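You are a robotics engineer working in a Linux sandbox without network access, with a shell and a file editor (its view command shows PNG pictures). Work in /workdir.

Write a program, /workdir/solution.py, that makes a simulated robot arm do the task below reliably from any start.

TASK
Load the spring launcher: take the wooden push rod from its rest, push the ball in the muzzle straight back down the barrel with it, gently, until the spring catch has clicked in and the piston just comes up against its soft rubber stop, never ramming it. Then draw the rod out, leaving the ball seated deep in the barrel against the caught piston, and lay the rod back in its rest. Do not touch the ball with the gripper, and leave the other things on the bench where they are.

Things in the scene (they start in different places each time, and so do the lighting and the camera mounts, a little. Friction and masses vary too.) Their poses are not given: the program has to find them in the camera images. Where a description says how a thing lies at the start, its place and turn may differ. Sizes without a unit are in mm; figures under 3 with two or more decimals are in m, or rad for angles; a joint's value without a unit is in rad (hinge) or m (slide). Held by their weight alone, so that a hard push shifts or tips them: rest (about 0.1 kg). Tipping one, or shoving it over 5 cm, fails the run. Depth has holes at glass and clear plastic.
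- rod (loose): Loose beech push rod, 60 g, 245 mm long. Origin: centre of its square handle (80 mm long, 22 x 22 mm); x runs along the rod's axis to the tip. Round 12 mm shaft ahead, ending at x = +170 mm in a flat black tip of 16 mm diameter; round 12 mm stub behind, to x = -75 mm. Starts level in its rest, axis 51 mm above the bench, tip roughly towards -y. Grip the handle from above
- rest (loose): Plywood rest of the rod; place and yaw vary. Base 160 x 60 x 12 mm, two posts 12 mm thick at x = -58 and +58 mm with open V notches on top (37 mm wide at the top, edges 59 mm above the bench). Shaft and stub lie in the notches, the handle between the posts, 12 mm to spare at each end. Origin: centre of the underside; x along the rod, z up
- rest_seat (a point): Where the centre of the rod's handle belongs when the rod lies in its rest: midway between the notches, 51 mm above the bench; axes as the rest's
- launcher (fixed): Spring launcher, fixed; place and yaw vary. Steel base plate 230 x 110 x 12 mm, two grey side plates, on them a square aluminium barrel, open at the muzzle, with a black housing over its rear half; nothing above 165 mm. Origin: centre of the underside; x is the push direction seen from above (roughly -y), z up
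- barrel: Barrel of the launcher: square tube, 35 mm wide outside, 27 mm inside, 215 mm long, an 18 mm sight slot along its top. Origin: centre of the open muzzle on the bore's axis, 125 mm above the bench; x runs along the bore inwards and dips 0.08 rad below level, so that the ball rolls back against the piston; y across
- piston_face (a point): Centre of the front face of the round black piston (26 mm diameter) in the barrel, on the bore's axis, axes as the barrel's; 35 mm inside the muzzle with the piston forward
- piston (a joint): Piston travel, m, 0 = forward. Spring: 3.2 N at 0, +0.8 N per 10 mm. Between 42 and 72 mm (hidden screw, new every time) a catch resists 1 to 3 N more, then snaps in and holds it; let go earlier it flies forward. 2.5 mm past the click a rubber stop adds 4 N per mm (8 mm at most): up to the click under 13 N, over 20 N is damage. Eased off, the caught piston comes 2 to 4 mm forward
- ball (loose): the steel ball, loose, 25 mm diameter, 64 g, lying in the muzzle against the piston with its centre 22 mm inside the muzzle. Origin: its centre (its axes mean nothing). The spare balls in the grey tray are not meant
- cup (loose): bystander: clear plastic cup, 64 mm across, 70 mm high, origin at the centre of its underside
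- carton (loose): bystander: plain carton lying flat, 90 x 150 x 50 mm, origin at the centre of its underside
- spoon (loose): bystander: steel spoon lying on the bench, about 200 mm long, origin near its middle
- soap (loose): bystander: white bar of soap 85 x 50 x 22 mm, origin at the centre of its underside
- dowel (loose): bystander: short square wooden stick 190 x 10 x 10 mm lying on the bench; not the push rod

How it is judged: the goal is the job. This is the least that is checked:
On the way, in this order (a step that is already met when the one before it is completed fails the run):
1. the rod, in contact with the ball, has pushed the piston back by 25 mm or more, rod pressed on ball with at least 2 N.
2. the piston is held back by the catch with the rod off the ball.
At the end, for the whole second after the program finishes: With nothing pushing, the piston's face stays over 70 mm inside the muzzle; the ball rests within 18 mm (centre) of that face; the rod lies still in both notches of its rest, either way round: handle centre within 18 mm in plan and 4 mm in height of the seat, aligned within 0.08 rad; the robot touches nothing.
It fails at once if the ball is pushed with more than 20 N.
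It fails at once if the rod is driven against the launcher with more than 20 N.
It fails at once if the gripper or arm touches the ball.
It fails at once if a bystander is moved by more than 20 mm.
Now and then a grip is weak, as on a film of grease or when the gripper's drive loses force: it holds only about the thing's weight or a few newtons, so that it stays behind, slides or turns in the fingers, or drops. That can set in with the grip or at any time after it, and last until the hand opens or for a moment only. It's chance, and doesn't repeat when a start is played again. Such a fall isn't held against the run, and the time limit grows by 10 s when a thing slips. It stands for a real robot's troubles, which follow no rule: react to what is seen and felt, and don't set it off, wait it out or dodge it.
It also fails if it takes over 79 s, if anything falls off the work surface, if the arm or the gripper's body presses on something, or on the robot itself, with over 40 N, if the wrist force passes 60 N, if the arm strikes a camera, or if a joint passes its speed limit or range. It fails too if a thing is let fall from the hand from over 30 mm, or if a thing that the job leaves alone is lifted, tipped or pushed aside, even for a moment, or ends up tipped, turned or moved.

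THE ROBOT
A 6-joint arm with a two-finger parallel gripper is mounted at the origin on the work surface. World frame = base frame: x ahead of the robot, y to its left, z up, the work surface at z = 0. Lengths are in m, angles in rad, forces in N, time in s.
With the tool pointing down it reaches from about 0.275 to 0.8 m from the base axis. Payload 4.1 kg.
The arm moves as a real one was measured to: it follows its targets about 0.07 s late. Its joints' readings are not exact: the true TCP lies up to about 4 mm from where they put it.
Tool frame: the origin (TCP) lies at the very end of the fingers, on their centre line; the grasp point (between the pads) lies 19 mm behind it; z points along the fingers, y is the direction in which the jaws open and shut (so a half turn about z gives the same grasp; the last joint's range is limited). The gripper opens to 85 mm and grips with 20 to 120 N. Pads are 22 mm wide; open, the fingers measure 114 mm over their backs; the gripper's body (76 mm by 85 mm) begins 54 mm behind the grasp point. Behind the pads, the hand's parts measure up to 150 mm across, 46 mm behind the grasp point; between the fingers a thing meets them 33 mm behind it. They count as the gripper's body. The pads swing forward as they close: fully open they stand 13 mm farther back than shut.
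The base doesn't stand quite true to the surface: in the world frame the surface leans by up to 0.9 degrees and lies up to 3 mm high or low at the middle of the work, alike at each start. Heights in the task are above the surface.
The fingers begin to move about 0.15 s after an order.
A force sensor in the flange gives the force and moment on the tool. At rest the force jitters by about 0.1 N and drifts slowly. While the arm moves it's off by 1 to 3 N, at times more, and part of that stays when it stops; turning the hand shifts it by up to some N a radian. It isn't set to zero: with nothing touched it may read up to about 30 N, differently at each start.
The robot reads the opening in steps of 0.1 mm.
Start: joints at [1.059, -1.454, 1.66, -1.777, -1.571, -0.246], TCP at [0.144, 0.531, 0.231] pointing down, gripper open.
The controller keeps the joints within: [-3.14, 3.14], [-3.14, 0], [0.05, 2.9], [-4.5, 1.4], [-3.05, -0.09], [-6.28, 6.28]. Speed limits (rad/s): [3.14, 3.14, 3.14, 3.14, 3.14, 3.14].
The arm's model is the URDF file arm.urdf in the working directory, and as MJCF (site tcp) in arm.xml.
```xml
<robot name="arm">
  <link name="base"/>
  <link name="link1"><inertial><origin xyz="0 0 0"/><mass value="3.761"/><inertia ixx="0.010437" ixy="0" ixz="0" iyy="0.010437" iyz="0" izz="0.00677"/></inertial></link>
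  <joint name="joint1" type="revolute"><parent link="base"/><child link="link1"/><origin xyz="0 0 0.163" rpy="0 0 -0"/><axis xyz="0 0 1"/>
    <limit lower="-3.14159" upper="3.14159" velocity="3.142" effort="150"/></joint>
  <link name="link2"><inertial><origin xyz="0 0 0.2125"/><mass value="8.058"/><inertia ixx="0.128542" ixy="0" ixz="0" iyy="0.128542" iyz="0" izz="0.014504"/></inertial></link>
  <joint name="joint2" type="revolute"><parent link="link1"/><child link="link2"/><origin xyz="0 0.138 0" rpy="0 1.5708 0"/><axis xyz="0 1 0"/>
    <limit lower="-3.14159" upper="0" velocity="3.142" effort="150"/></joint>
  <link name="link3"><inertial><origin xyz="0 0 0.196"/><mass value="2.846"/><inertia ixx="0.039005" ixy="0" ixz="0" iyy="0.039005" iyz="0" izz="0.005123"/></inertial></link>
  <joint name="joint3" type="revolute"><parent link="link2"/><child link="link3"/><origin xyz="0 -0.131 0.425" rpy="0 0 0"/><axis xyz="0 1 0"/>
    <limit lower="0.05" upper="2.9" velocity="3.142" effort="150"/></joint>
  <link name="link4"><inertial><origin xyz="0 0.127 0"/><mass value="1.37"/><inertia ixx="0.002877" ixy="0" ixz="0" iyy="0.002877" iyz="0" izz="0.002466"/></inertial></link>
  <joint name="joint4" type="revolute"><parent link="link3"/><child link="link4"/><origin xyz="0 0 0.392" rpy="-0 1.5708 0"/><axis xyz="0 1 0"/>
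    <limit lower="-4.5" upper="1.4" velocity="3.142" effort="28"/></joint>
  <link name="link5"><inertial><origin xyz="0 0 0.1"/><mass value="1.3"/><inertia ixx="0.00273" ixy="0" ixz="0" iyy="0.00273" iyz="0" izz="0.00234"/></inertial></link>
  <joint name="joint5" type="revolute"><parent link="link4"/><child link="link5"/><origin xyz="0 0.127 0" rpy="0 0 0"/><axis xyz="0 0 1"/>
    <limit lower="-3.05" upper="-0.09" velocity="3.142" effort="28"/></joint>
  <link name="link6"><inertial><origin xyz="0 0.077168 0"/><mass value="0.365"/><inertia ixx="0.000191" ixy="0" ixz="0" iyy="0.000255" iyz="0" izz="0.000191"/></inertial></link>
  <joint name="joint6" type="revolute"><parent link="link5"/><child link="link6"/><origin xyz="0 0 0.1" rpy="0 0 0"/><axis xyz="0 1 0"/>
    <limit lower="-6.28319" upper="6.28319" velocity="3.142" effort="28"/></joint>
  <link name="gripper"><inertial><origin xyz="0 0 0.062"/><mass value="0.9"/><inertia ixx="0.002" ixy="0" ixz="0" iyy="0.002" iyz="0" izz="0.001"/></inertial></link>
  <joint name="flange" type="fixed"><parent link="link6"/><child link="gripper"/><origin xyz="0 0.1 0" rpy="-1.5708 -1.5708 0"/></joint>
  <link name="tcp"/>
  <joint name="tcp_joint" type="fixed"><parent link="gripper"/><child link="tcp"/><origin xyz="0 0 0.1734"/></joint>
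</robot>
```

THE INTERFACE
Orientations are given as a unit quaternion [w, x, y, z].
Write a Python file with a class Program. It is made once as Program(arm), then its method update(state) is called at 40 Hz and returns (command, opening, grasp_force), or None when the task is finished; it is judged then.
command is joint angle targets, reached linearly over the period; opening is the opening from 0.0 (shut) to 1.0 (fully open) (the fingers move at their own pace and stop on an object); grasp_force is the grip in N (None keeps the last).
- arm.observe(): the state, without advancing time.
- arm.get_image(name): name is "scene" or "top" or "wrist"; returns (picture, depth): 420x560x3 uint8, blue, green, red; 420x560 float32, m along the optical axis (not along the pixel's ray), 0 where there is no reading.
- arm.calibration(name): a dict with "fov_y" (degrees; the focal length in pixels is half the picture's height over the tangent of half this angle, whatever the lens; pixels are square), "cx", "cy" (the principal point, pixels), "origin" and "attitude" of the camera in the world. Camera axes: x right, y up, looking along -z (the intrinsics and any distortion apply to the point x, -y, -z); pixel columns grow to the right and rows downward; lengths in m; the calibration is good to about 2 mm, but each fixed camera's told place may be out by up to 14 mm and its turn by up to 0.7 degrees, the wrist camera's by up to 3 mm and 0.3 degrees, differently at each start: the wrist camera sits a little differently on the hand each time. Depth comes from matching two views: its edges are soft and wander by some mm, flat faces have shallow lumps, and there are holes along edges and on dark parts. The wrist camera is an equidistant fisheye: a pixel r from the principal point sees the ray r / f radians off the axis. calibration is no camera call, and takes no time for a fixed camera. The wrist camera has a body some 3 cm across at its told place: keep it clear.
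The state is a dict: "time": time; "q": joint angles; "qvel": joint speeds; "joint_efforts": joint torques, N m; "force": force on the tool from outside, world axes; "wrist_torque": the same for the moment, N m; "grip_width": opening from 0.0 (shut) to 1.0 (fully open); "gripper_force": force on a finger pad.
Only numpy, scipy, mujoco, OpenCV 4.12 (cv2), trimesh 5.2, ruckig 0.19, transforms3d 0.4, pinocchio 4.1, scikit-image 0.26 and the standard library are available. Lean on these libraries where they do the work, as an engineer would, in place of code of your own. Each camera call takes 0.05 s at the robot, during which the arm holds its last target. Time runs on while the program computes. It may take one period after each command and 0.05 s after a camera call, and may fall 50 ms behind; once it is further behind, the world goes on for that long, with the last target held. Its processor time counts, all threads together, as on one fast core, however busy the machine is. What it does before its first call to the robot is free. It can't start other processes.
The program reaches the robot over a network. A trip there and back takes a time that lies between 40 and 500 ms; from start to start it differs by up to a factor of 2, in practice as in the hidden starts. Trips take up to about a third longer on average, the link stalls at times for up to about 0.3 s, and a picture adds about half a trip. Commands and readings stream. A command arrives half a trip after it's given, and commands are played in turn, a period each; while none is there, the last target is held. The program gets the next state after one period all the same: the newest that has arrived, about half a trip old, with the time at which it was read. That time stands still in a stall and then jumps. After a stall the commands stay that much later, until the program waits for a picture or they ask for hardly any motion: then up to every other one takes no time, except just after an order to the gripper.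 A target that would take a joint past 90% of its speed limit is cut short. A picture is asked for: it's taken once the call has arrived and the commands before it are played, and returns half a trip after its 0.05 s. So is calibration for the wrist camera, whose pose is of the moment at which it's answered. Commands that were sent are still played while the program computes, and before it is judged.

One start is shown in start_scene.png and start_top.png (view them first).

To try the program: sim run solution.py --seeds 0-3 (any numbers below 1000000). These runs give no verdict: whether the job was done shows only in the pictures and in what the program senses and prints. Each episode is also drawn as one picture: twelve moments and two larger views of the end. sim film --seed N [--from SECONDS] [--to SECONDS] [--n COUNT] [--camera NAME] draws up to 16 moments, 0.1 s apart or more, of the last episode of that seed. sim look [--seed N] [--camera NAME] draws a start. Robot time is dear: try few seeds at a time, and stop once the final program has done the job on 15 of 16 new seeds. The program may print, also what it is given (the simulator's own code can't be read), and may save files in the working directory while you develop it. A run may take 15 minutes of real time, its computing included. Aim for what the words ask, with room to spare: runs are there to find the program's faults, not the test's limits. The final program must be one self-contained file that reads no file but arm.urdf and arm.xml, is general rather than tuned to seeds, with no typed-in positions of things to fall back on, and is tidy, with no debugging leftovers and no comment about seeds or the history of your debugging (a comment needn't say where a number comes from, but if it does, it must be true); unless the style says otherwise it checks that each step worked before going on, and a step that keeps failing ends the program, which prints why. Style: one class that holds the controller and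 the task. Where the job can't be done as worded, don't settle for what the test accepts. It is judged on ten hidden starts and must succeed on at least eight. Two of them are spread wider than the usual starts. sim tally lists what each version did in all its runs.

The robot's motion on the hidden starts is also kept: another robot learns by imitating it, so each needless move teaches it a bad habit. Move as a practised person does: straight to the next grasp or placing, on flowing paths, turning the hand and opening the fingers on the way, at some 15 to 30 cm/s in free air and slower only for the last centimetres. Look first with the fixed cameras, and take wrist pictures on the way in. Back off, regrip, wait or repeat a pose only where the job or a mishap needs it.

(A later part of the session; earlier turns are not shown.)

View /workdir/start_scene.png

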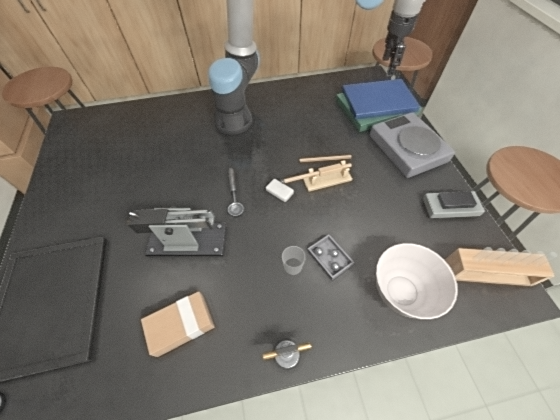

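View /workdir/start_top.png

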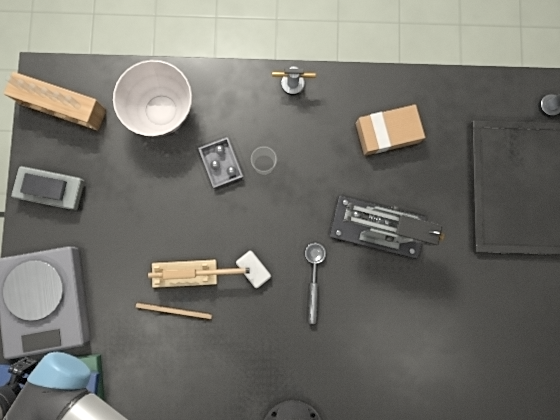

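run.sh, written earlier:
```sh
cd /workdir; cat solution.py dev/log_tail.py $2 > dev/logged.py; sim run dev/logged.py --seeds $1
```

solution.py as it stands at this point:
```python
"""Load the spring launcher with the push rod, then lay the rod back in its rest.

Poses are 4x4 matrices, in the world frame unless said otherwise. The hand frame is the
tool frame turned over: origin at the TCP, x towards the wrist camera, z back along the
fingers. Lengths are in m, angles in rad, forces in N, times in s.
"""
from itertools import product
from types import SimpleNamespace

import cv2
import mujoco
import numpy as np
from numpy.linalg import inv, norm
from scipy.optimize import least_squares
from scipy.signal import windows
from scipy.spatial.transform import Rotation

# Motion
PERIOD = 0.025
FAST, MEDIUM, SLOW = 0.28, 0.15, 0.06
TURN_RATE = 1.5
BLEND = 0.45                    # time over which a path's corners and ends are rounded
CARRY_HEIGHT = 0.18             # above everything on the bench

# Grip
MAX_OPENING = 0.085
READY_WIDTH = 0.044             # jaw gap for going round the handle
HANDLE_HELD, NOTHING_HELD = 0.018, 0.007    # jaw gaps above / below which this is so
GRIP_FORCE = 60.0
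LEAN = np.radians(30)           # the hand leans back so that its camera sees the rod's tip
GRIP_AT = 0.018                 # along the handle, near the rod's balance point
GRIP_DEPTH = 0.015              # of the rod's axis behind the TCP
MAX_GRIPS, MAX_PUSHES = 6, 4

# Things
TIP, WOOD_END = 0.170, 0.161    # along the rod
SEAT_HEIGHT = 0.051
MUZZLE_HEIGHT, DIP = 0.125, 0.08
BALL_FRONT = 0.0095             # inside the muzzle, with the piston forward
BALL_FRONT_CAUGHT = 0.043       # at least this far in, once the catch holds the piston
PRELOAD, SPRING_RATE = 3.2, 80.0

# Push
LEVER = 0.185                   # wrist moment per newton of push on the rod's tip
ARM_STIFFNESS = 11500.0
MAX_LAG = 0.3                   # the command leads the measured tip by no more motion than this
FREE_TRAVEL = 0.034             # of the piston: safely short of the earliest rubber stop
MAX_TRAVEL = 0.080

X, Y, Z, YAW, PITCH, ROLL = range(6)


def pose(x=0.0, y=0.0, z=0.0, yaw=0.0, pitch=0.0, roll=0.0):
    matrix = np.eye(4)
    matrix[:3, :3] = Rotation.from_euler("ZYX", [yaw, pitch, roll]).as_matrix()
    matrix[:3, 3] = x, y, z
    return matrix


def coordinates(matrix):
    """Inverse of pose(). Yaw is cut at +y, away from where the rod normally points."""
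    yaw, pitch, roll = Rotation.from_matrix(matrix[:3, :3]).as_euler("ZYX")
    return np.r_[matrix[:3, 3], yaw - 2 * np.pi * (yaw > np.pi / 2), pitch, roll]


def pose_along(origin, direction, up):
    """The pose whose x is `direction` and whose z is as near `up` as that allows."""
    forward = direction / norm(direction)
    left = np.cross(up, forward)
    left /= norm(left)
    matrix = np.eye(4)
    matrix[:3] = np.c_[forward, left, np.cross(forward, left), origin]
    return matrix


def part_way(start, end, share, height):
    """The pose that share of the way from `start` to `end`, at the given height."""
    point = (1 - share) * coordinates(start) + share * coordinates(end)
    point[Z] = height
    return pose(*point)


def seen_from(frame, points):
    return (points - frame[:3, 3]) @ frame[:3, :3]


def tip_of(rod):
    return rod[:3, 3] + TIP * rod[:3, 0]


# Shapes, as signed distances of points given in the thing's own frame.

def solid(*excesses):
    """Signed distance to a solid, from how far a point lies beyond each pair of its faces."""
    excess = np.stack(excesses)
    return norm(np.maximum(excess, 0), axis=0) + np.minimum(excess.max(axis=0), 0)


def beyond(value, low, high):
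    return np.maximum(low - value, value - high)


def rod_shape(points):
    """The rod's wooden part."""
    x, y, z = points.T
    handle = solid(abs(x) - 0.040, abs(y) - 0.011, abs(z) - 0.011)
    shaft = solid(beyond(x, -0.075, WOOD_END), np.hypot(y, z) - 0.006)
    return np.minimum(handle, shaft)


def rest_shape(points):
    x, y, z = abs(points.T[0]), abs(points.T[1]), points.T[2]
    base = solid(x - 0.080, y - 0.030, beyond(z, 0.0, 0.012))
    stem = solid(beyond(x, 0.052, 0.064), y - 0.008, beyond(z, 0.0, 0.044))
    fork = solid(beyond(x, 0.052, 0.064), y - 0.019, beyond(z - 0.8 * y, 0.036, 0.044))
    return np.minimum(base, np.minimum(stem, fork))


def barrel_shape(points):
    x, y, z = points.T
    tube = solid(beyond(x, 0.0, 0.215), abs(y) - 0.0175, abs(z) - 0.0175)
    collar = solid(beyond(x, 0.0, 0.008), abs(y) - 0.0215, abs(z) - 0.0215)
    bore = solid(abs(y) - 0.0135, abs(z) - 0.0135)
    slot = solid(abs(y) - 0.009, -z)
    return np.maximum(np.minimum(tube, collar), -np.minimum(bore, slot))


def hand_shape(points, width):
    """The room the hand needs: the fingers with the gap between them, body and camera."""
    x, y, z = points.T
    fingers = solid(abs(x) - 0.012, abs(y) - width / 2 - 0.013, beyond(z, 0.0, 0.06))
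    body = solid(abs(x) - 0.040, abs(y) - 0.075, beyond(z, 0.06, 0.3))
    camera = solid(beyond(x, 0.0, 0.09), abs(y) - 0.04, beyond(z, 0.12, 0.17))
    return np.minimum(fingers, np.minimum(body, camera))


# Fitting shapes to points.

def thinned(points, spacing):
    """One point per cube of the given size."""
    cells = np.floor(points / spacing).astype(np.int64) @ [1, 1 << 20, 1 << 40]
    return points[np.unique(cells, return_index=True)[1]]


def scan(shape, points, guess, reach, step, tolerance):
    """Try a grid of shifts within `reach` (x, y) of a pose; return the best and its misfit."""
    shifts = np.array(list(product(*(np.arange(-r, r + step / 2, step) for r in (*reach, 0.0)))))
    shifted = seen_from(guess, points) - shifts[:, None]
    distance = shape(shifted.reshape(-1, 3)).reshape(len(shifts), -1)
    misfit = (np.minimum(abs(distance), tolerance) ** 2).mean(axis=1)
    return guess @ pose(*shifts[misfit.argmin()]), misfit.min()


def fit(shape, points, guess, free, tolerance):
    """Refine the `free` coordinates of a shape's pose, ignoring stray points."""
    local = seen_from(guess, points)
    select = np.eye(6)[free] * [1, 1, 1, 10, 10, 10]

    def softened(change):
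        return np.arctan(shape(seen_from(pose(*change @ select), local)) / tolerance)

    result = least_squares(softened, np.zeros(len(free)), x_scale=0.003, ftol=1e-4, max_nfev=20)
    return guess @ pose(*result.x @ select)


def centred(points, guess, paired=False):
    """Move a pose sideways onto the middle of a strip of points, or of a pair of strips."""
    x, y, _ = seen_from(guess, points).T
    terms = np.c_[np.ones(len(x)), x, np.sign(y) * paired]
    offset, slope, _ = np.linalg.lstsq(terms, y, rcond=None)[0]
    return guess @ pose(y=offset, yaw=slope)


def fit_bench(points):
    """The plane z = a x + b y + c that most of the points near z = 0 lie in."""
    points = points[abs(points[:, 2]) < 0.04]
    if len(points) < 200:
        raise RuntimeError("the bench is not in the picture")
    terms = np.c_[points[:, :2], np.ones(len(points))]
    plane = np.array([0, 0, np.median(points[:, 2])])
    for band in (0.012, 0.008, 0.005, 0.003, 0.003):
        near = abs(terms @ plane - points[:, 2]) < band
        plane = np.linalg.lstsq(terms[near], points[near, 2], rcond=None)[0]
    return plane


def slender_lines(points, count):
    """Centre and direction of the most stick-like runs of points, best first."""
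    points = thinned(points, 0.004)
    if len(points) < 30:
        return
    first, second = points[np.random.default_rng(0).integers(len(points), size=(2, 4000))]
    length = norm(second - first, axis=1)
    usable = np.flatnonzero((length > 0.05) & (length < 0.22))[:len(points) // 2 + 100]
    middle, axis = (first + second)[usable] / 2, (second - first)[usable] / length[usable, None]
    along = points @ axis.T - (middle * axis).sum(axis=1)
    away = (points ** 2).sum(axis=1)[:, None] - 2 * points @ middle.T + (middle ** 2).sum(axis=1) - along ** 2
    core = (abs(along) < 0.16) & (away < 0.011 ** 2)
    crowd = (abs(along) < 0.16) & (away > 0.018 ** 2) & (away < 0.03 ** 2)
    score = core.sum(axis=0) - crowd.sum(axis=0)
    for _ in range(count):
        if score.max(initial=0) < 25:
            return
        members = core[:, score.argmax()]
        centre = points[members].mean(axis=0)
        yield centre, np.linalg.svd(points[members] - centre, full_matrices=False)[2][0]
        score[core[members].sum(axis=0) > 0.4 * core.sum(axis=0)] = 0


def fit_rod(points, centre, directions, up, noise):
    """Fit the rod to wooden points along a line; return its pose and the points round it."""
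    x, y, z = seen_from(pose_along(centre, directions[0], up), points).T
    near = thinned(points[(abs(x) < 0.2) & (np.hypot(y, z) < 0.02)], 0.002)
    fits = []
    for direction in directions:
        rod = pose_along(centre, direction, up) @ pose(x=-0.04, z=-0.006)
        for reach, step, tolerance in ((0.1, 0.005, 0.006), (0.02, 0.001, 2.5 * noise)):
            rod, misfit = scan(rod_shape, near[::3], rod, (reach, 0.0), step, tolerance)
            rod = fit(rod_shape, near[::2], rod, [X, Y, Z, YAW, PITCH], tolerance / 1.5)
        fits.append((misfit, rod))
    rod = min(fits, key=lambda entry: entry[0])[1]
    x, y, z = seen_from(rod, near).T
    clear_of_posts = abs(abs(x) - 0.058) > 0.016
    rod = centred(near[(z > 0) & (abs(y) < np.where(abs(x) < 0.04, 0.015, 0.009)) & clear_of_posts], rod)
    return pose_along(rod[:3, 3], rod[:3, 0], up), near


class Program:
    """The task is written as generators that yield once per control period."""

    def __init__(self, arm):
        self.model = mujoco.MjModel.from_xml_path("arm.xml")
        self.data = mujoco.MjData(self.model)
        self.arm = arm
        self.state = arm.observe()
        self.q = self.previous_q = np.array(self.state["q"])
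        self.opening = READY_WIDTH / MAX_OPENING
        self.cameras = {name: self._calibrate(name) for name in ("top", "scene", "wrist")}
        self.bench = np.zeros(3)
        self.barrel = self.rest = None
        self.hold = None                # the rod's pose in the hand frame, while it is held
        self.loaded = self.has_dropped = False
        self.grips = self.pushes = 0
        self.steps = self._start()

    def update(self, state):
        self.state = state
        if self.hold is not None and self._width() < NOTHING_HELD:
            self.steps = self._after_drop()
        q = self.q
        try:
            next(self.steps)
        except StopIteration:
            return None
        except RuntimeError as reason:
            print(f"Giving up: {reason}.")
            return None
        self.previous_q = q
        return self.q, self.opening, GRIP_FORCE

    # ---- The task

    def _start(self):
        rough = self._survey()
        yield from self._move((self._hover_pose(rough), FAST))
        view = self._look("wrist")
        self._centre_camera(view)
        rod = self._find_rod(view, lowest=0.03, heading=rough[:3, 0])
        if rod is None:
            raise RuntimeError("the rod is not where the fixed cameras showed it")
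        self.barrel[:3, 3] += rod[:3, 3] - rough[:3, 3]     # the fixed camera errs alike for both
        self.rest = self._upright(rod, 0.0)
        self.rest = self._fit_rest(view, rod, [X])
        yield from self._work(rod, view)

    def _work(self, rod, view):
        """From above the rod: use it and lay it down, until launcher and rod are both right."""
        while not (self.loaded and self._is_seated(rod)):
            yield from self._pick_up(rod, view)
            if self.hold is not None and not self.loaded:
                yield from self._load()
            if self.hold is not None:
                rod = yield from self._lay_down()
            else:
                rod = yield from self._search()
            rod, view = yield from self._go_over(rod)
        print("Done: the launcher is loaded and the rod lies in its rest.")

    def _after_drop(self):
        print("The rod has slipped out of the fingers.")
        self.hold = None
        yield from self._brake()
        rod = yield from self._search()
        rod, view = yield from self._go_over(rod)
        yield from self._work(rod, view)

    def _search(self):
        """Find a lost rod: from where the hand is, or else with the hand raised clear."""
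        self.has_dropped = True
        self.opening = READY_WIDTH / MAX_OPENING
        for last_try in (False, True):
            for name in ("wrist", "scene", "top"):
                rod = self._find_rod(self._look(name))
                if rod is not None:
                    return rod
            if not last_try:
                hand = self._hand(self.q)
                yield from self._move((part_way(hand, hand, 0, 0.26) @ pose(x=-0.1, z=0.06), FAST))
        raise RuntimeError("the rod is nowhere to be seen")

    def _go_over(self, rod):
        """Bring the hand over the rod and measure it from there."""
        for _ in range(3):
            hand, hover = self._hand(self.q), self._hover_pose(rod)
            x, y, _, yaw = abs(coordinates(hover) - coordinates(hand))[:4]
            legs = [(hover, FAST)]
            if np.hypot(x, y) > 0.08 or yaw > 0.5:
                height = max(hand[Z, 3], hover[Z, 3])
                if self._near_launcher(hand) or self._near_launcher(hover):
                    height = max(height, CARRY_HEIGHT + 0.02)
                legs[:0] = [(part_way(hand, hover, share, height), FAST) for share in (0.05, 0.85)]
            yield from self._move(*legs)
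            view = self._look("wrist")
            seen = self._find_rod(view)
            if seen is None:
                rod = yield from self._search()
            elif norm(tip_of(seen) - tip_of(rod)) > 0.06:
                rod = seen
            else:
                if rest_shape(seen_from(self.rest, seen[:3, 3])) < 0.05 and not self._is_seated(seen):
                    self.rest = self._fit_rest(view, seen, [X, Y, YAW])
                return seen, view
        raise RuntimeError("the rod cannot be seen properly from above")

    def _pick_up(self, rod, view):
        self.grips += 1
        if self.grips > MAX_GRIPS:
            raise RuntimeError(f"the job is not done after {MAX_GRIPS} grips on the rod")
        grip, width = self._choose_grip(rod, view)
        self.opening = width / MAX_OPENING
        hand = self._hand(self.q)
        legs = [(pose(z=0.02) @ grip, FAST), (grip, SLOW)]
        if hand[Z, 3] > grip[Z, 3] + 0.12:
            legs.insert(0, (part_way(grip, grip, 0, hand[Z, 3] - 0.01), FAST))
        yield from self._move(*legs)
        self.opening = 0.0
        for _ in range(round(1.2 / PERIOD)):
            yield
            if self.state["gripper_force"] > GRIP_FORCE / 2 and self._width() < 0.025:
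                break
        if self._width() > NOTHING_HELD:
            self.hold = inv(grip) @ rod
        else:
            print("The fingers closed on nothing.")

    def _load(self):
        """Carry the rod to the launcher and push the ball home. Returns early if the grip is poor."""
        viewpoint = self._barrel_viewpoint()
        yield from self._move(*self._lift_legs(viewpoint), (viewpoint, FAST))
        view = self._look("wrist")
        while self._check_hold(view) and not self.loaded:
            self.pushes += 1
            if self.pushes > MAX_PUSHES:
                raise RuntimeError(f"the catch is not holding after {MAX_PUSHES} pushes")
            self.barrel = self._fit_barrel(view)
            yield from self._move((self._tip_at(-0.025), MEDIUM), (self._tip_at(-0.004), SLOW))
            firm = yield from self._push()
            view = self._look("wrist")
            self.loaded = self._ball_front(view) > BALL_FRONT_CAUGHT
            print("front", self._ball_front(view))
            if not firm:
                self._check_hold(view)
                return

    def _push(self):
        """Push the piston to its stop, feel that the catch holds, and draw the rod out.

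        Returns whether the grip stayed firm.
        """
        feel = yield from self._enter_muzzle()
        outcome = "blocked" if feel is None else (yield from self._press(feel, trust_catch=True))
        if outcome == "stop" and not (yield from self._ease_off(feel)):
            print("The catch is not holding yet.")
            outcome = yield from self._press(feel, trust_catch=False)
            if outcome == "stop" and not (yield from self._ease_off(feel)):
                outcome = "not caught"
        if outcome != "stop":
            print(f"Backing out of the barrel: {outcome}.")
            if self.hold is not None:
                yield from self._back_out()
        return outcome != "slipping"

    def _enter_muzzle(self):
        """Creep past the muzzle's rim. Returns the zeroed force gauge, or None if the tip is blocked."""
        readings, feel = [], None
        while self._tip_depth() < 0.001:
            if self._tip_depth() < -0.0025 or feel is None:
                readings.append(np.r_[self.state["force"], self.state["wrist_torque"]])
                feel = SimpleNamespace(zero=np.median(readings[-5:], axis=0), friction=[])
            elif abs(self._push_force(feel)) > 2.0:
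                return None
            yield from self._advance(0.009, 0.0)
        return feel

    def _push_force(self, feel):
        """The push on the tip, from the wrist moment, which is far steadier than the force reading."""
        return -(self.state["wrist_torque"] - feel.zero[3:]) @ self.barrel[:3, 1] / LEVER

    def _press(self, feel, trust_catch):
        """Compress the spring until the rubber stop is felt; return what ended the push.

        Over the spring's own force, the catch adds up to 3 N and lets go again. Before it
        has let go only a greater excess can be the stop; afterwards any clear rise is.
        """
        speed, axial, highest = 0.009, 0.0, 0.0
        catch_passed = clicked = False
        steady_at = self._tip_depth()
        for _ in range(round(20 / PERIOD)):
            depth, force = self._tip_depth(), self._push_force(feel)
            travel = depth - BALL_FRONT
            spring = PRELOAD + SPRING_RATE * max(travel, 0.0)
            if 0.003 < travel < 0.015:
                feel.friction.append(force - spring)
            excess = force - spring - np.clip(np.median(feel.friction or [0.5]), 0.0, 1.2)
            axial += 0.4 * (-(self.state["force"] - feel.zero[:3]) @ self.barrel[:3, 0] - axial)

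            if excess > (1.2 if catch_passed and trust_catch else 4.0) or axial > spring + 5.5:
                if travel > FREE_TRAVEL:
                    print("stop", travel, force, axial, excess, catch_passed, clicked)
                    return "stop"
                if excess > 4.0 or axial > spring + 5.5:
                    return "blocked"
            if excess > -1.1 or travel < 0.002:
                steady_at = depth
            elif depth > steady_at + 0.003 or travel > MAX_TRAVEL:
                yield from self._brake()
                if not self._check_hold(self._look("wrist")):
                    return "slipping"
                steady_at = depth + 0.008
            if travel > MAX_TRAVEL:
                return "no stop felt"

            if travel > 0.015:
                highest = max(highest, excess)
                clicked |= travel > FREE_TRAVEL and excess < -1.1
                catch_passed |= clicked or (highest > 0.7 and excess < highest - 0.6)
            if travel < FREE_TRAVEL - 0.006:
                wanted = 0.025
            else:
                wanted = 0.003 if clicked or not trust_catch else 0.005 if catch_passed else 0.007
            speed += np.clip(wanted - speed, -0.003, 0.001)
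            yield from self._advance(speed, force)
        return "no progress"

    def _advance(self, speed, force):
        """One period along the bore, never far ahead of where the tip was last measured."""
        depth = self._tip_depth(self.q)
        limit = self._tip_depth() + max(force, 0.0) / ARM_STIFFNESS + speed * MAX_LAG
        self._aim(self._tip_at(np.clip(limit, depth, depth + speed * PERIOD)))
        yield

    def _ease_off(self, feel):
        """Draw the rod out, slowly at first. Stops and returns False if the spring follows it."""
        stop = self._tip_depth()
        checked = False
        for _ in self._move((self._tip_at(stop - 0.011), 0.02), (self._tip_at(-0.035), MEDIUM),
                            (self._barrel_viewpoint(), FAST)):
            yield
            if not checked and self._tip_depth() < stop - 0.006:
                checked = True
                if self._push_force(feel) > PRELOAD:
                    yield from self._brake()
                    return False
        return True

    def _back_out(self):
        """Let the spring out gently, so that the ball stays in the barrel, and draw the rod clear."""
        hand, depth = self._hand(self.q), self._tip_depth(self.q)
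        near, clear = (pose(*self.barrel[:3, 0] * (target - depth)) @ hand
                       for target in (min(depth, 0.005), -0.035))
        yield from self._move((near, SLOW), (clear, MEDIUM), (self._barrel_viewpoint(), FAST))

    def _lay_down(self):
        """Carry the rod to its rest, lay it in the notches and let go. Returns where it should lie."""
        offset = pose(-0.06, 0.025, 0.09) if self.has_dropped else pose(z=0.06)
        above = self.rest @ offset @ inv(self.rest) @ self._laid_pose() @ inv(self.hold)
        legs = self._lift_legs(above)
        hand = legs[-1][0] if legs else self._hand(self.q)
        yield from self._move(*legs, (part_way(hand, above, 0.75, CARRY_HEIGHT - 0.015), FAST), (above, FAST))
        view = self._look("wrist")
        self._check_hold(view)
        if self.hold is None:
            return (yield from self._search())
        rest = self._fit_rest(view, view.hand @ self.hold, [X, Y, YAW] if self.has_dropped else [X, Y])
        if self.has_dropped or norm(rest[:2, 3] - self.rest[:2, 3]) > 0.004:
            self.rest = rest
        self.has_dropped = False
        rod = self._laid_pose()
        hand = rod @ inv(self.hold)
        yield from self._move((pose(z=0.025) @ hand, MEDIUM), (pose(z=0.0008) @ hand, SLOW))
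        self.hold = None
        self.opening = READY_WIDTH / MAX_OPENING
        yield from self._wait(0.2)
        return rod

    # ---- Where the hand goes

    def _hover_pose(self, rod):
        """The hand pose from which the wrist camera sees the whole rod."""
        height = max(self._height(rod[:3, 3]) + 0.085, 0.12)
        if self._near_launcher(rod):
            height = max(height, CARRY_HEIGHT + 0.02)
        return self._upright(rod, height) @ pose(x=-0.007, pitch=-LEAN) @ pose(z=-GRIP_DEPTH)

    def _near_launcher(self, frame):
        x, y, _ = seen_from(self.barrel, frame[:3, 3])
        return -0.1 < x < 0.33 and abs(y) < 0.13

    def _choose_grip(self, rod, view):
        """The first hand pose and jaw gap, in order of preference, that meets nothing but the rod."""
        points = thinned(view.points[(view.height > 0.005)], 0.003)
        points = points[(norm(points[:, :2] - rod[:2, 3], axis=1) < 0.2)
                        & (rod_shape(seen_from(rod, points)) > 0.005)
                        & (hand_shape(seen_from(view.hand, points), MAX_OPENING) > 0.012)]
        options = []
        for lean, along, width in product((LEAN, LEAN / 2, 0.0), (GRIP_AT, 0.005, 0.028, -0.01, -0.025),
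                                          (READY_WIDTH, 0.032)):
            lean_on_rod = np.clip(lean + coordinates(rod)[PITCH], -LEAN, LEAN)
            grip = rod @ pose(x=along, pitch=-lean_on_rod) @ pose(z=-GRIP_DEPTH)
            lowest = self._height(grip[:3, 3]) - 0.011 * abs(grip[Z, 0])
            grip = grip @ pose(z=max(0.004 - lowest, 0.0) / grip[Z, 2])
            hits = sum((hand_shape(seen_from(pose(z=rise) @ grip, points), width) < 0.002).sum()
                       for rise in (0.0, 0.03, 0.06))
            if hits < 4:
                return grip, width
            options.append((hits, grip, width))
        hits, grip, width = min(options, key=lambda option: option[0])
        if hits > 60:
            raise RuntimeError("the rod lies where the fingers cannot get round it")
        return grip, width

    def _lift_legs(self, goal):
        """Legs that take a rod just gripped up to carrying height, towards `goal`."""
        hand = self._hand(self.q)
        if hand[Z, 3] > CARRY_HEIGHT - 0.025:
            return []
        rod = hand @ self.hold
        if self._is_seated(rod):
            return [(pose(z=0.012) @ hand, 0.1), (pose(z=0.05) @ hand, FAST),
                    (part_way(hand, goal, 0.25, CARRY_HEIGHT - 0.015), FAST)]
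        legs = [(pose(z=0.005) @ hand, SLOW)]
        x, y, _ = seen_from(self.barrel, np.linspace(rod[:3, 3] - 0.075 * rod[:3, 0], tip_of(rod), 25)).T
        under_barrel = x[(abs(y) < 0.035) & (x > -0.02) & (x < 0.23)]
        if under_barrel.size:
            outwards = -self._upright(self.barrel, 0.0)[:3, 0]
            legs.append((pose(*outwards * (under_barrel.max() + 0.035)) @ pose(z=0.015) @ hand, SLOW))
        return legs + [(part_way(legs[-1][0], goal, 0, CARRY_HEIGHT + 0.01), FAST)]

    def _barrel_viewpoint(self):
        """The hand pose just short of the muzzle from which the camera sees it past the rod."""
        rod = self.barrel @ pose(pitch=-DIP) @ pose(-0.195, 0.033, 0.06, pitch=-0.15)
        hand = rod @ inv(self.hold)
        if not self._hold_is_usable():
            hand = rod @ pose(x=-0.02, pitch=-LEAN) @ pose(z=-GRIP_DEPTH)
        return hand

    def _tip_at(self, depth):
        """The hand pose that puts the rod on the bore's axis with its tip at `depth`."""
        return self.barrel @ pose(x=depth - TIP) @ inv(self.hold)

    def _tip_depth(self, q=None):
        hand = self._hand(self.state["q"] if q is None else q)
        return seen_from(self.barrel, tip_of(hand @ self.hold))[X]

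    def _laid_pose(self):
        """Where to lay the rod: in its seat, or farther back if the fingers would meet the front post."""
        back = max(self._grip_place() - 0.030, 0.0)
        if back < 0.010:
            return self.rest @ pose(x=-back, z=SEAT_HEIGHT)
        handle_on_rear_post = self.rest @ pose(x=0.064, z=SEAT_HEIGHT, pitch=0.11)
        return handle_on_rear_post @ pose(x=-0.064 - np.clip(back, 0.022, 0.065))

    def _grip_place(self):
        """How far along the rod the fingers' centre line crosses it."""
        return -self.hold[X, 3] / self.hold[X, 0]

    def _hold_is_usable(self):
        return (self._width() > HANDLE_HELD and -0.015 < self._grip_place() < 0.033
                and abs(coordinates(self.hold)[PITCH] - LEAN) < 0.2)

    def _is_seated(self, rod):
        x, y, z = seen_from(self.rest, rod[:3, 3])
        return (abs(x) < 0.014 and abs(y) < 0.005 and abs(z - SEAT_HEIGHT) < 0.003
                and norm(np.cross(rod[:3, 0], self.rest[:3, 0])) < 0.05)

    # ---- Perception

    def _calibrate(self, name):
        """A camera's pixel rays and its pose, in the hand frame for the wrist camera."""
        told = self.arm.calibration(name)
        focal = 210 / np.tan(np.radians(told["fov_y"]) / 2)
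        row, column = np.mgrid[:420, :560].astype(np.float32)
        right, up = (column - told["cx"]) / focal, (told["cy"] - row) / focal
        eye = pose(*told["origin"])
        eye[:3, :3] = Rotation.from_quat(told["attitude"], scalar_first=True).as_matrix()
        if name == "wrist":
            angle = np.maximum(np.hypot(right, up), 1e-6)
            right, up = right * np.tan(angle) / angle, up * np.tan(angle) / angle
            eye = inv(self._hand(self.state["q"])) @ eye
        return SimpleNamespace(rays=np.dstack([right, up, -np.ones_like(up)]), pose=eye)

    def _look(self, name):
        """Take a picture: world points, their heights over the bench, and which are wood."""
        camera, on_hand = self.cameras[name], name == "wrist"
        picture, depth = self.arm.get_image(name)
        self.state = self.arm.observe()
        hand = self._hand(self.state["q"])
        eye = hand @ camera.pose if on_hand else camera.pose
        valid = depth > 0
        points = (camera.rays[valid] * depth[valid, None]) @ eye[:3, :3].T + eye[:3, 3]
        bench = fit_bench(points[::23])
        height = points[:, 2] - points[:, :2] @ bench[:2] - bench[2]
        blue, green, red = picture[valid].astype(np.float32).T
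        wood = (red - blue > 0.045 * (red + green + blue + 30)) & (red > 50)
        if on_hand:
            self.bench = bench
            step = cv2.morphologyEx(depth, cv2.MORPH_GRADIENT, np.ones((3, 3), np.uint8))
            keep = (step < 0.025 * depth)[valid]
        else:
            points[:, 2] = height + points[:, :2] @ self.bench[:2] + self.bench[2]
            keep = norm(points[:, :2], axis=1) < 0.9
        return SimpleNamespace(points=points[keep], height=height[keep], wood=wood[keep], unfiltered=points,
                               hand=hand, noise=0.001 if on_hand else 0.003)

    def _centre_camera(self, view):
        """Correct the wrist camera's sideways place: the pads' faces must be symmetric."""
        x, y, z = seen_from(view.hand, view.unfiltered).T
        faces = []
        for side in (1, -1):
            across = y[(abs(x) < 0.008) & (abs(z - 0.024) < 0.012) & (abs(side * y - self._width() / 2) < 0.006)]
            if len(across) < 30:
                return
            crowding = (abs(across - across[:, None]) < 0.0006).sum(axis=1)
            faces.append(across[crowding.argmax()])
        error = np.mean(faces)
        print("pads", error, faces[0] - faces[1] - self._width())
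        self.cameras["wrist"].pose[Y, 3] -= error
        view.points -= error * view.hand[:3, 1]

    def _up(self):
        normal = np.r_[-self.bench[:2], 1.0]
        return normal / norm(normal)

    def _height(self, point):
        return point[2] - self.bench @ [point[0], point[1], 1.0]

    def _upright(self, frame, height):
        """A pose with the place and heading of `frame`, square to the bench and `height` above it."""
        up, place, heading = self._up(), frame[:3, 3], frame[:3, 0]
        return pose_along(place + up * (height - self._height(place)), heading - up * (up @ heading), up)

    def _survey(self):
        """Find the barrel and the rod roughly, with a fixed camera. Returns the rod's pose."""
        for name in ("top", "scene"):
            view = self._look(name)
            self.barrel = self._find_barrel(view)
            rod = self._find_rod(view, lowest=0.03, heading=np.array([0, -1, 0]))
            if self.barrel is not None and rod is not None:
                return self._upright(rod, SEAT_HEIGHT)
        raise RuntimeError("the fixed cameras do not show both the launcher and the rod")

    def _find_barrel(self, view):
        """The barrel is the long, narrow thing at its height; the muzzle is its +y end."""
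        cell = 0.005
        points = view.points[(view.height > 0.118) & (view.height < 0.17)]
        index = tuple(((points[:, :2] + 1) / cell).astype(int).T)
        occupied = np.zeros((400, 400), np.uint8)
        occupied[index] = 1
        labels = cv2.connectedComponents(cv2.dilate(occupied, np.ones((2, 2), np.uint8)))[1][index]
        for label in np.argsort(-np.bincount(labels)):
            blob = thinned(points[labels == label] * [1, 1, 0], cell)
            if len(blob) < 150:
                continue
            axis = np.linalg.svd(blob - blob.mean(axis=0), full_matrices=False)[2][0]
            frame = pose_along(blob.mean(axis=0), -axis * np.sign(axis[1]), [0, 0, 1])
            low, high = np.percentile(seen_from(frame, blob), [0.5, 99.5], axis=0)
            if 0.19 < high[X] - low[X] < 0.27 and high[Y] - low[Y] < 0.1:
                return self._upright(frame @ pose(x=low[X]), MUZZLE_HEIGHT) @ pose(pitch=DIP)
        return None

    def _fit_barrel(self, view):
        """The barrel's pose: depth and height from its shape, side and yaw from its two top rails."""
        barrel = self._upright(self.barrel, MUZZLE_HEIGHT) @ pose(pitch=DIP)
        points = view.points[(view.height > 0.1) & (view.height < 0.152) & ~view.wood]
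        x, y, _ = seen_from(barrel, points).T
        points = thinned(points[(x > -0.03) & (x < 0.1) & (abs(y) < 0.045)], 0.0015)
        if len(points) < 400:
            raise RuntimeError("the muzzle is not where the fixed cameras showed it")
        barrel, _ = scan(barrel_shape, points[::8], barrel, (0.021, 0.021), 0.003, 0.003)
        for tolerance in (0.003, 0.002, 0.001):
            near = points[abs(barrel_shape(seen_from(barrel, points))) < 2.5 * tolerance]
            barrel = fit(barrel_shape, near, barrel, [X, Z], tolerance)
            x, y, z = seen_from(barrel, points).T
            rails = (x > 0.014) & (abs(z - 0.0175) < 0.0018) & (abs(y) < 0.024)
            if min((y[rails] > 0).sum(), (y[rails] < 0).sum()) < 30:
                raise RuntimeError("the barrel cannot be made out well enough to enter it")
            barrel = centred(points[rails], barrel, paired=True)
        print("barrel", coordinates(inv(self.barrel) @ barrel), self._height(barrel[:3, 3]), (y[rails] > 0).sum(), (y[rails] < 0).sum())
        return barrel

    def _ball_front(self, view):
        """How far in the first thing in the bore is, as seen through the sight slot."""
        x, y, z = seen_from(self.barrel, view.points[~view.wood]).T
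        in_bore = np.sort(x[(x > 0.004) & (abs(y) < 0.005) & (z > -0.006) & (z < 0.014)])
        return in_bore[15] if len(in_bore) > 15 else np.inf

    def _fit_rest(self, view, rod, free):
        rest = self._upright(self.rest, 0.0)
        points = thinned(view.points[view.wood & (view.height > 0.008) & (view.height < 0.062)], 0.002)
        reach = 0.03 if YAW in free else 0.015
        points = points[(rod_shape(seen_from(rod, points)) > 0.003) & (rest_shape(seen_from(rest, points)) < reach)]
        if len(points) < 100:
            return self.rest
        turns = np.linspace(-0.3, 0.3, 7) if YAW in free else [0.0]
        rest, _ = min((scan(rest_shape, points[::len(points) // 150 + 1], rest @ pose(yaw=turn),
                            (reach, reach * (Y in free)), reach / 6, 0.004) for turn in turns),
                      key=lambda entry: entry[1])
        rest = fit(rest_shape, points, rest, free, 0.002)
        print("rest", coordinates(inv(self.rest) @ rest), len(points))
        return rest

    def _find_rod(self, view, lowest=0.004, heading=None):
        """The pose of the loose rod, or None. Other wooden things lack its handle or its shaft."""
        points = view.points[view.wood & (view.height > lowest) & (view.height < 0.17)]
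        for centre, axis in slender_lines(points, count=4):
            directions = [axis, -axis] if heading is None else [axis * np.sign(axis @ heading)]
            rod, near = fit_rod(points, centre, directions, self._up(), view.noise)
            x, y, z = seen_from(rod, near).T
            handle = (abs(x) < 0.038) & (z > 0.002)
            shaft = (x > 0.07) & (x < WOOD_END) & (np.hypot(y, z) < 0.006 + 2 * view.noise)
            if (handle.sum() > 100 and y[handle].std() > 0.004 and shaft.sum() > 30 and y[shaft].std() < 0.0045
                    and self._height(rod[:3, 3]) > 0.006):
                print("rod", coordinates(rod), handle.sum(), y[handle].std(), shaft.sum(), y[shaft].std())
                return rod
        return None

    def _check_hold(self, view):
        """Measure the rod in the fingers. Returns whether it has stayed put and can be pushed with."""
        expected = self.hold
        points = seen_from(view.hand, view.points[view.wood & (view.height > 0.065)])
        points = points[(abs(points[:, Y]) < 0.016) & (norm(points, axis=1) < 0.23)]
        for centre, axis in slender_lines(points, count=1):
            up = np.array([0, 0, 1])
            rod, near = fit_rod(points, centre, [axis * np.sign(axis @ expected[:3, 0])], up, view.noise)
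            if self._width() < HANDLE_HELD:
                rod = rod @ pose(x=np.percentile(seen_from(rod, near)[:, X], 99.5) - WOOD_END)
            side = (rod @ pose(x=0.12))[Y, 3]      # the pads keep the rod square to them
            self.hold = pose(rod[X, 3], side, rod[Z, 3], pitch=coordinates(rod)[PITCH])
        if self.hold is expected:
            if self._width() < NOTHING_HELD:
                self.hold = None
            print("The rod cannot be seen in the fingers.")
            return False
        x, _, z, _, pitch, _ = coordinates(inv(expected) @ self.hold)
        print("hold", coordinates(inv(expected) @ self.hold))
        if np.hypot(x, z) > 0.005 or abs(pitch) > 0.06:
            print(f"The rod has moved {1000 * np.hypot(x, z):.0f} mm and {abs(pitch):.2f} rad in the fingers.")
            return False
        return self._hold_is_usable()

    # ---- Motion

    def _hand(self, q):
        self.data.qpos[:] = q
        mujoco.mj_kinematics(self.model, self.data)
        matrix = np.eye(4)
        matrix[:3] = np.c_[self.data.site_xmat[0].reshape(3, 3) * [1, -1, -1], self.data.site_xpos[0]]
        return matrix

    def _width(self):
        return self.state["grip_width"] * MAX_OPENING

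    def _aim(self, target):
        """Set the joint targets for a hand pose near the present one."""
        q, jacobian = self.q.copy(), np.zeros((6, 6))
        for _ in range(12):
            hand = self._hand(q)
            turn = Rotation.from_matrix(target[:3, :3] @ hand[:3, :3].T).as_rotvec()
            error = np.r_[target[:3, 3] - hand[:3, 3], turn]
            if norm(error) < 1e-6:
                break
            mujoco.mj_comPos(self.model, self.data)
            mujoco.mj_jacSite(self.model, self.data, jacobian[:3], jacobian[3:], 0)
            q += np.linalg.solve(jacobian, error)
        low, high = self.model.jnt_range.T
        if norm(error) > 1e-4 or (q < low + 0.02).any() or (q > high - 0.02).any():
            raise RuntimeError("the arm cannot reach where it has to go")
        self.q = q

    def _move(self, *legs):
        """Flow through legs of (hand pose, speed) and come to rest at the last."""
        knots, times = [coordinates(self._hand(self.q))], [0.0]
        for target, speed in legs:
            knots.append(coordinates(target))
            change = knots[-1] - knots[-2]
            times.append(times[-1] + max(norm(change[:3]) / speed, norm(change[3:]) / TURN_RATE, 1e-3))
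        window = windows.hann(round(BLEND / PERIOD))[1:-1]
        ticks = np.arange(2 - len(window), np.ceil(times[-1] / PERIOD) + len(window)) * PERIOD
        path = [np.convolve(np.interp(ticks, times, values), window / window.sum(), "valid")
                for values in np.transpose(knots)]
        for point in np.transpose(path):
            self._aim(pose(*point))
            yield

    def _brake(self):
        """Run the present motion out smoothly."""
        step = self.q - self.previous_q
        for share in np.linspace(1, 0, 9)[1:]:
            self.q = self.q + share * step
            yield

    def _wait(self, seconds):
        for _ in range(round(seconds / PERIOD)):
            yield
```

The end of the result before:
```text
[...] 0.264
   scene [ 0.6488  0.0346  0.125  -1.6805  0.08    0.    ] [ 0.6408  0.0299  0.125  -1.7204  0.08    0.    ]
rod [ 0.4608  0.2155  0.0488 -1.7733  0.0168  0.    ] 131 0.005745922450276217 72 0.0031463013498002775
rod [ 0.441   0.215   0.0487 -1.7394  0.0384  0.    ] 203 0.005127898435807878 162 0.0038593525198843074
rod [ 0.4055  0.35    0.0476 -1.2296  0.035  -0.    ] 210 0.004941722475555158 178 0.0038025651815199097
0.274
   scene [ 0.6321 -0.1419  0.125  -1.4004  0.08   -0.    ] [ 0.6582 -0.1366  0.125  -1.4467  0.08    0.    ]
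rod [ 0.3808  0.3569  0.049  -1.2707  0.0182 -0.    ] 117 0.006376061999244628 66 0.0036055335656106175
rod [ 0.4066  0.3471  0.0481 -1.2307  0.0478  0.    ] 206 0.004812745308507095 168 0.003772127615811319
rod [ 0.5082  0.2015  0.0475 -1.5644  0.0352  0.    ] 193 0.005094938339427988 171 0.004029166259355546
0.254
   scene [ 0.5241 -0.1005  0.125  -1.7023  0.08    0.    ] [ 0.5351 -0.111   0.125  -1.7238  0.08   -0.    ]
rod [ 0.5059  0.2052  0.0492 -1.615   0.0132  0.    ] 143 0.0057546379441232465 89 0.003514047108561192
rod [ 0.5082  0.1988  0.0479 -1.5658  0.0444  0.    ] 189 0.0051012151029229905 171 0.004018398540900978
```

```bash
cd /workdir; python3 - <<'E'
s=open('solution.py').read()
def rep(a,b):
    global s
    assert s.count(a)==1,a
    s=s.replace(a,b)
rep('return -(self.state["wrist_torque"] - feel.zero[3:])','return (self.state["wrist_torque"] - feel.zero[3:])')
rep("self.loaded = self.has_dropped = False","self.loaded = self.has_dropped = self.seen_empty = False")
rep("if self.hold is not None and self._width() < NOTHING_HELD:","if self.hold is not None and (self._width() < NOTHING_HELD or self.seen_empty):")
rep("        self.hold = None\n        yield from self._brake()","        self.hold, self.seen_empty = None, False\n        yield from self._brake()")
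rep("""            if self.hold is not None:
                yield from self._back_out()""","            yield from self._back_out()")
rep("""        if self.hold is None:
            return (yield from self._search())
""","")
rep("""            if self._width() < NOTHING_HELD:
                self.hold = None
            print("The rod cannot be seen in the fingers.")
""","""            self.seen_empty = (norm(points, axis=1) < 0.05).sum() < 20
""")
rep("""            if self.hold is not None and not self.loaded:
                yield from self._load()
            if self.hold is not None:
                rod = yield from self._lay_down()
            else:
                rod = yield from self._search()
""","""            if self.hold is None:
                self.opening = READY_WIDTH / MAX_OPENING
            else:
                if not self.loaded:
                    yield from self._load()
                rod = yield from self._lay_down()
""")
rep("y[shaft].std() < 0.0045","y[shaft].std() < 0.004 + view.noise / 2")
open('solution.py','w').write(s)
E
sh dev/run.sh 1-3
```

```text
seed 1: ran (31.07 s, 0.2 s of it while the program computed)
  peaks (forces smoothed over 0.04 s; joint_speed as a share of its limit): {'wrist_N': 13.54, 'joint_speed': 0.42}
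  printed:
    /workdir/data/r012_203.pkl
    rod [ 0.4369  0.299   0.0472 -1.5195  0.0421  0.    ] 209 0.00519291789675743 145 0.0033952658523757062
    pads 0.0030214961973459298 0.0002667491170733477
    rod [ 0.4481  0.2793  0.0508 -1.5353  0.0042  0.0077] 785 0.0058279894077001146 360 0.00237783812847957
    rest [0.004 0.    0.    0.    0.    0.   ] 2126
    hold [-0.0009 -0.0005 -0.0008 -0.     -0.0031 -0.    ]
    barrel [0.002  0.0005 0.0003 0.0069 0.0057 0.0074] 0.12450820189902216 173 174
    stop 0.05172475505844609 9.560684026192304 9.556965680716193 1.6983706633844795 True False
    The catch is not holding yet.
    stop 0.06834749840540523 13.209128126798511 13.07372536860978 4.016995296233956 True True
    front 0.07357133370498113
    hold [-0.0001  0.     -0.      0.      0.0004  0.    ]
    hold [ 0.0021  0.0001 -0.      0.     -0.0005  0.    ]
    rest [-0.0011 -0.0005 -0.0003  0.      0.0007  0.0008] 323
    rod [ 0.4471  0.2768  0.0508 -1.5324  0.0042  0.007 ] 759 0.005571916722519826 388 0.002442616270521158
    Done: the launcher is loaded and the rod lies in its rest.
seed 2: ran (31.24 s, 0.27 s of it while the program computed)
  peaks (forces smoothed over 0.04 s; joint_speed as a share of its limit): {'wrist_N': 13.47, 'joint_speed': 0.43}
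  printed:
    /workdir/data/r012_59.pkl
    rod [ 0.472   0.3192  0.0481 -1.7848  0.0465  0.    ] 193 0.004787853368277887 146 0.0031713904237092986
    pads 0.0007513820561768393 -3.847514832033827e-05
    rod [ 0.4613  0.3167  0.0492 -1.8059  0.0029  0.005 ] 724 0.005353944999763735 386 0.002741494162328763
    rest [ 0.003  0.     0.    -0.     0.     0.   ] 1440
    hold [-0.0015 -0.0002 -0.0004 -0.      0.0004  0.    ]
    barrel [-0.001  -0.0005 -0.      0.0081  0.0061  0.0054] 0.12477789351083424 154 240
    stop 0.05609454583724586 10.08845057399797 9.707584439183098 1.8427285291664588 True False
    The catch is not holding yet.
    stop 0.07108798046349217 13.698099927383323 12.839199473381608 4.252903112452106 True True
    front 0.07702906419413158
    hold [ 0.0003 -0.0001 -0.      0.     -0.0002  0.    ]
    hold [-0.0007 -0.0001  0.0001  0.      0.0002  0.    ]
    rest [ 0.0002 -0.0004 -0.0004  0.      0.0007  0.0004] 346
    rod [ 0.4591  0.3122  0.0491 -1.8033  0.0035  0.0042] 751 0.005614169919684542 393 0.0026423718138968693
    Done: the launcher is loaded and the rod lies in its rest.
seed 3: ran (27.21 s, 0.28 s of it while the program computed)
  peaks (forces smoothed over 0.04 s; joint_speed as a share of its limit): {'wrist_N': 12.66, 'joint_speed': 0.41}
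  printed:
    /workdir/data/r012_704.pkl
    rod [ 0.507   0.2564  0.0467 -1.8078  0.0331  0.    ] 171 0.004197902386606198 120 0.0034175474617876107
    pads 0.0010831241061356953 0.0003615510993179444
    rod [ 0.5087  0.2676  0.0516 -1.7926  0.0032  0.0082] 708 0.005435436429392503 372 0.0025183275076181718
    rest [-0.005  0.     0.     0.     0.    -0.   ] 1221
    hold [-0.0007 -0.0004 -0.0001  0.      0.0019 -0.    ]
    barrel [ 0.0031 -0.0029 -0.0011  0.0218  0.006   0.0086] 0.12508272550047153 220 166
    stop 0.037016497720767635 8.343007998898125 8.152769158795964 1.9200078511661127 True False
    The catch is not holding yet.
    stop 0.05674058306819773 12.13776265017764 11.822245904365197 4.136835674651221 True True
    front 0.059900257262204694
    hold [-0.0022  0.     -0.0011  0.     -0.0069  0.    ]
    hold [ 0.0004  0.     -0.0001  0.      0.0004  0.    ]
    rest [ 0.0004 -0.     -0.0001  0.      0.0006  0.0007] 326
    rod [ 0.5088  0.2716  0.0518 -1.7916  0.0041  0.0074] 755 0.00552827237889442 376 0.0025195750621307086
    Done: the launcher is loaded and the rod lies in its rest.
seed 1 drawn, picture: /workdir/pics/film_15_1.png
seed 2 drawn, picture: /workdir/pics/film_15_2.png
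seed 3 drawn, picture: /workdir/pics/film_15_3.png
3 run
```

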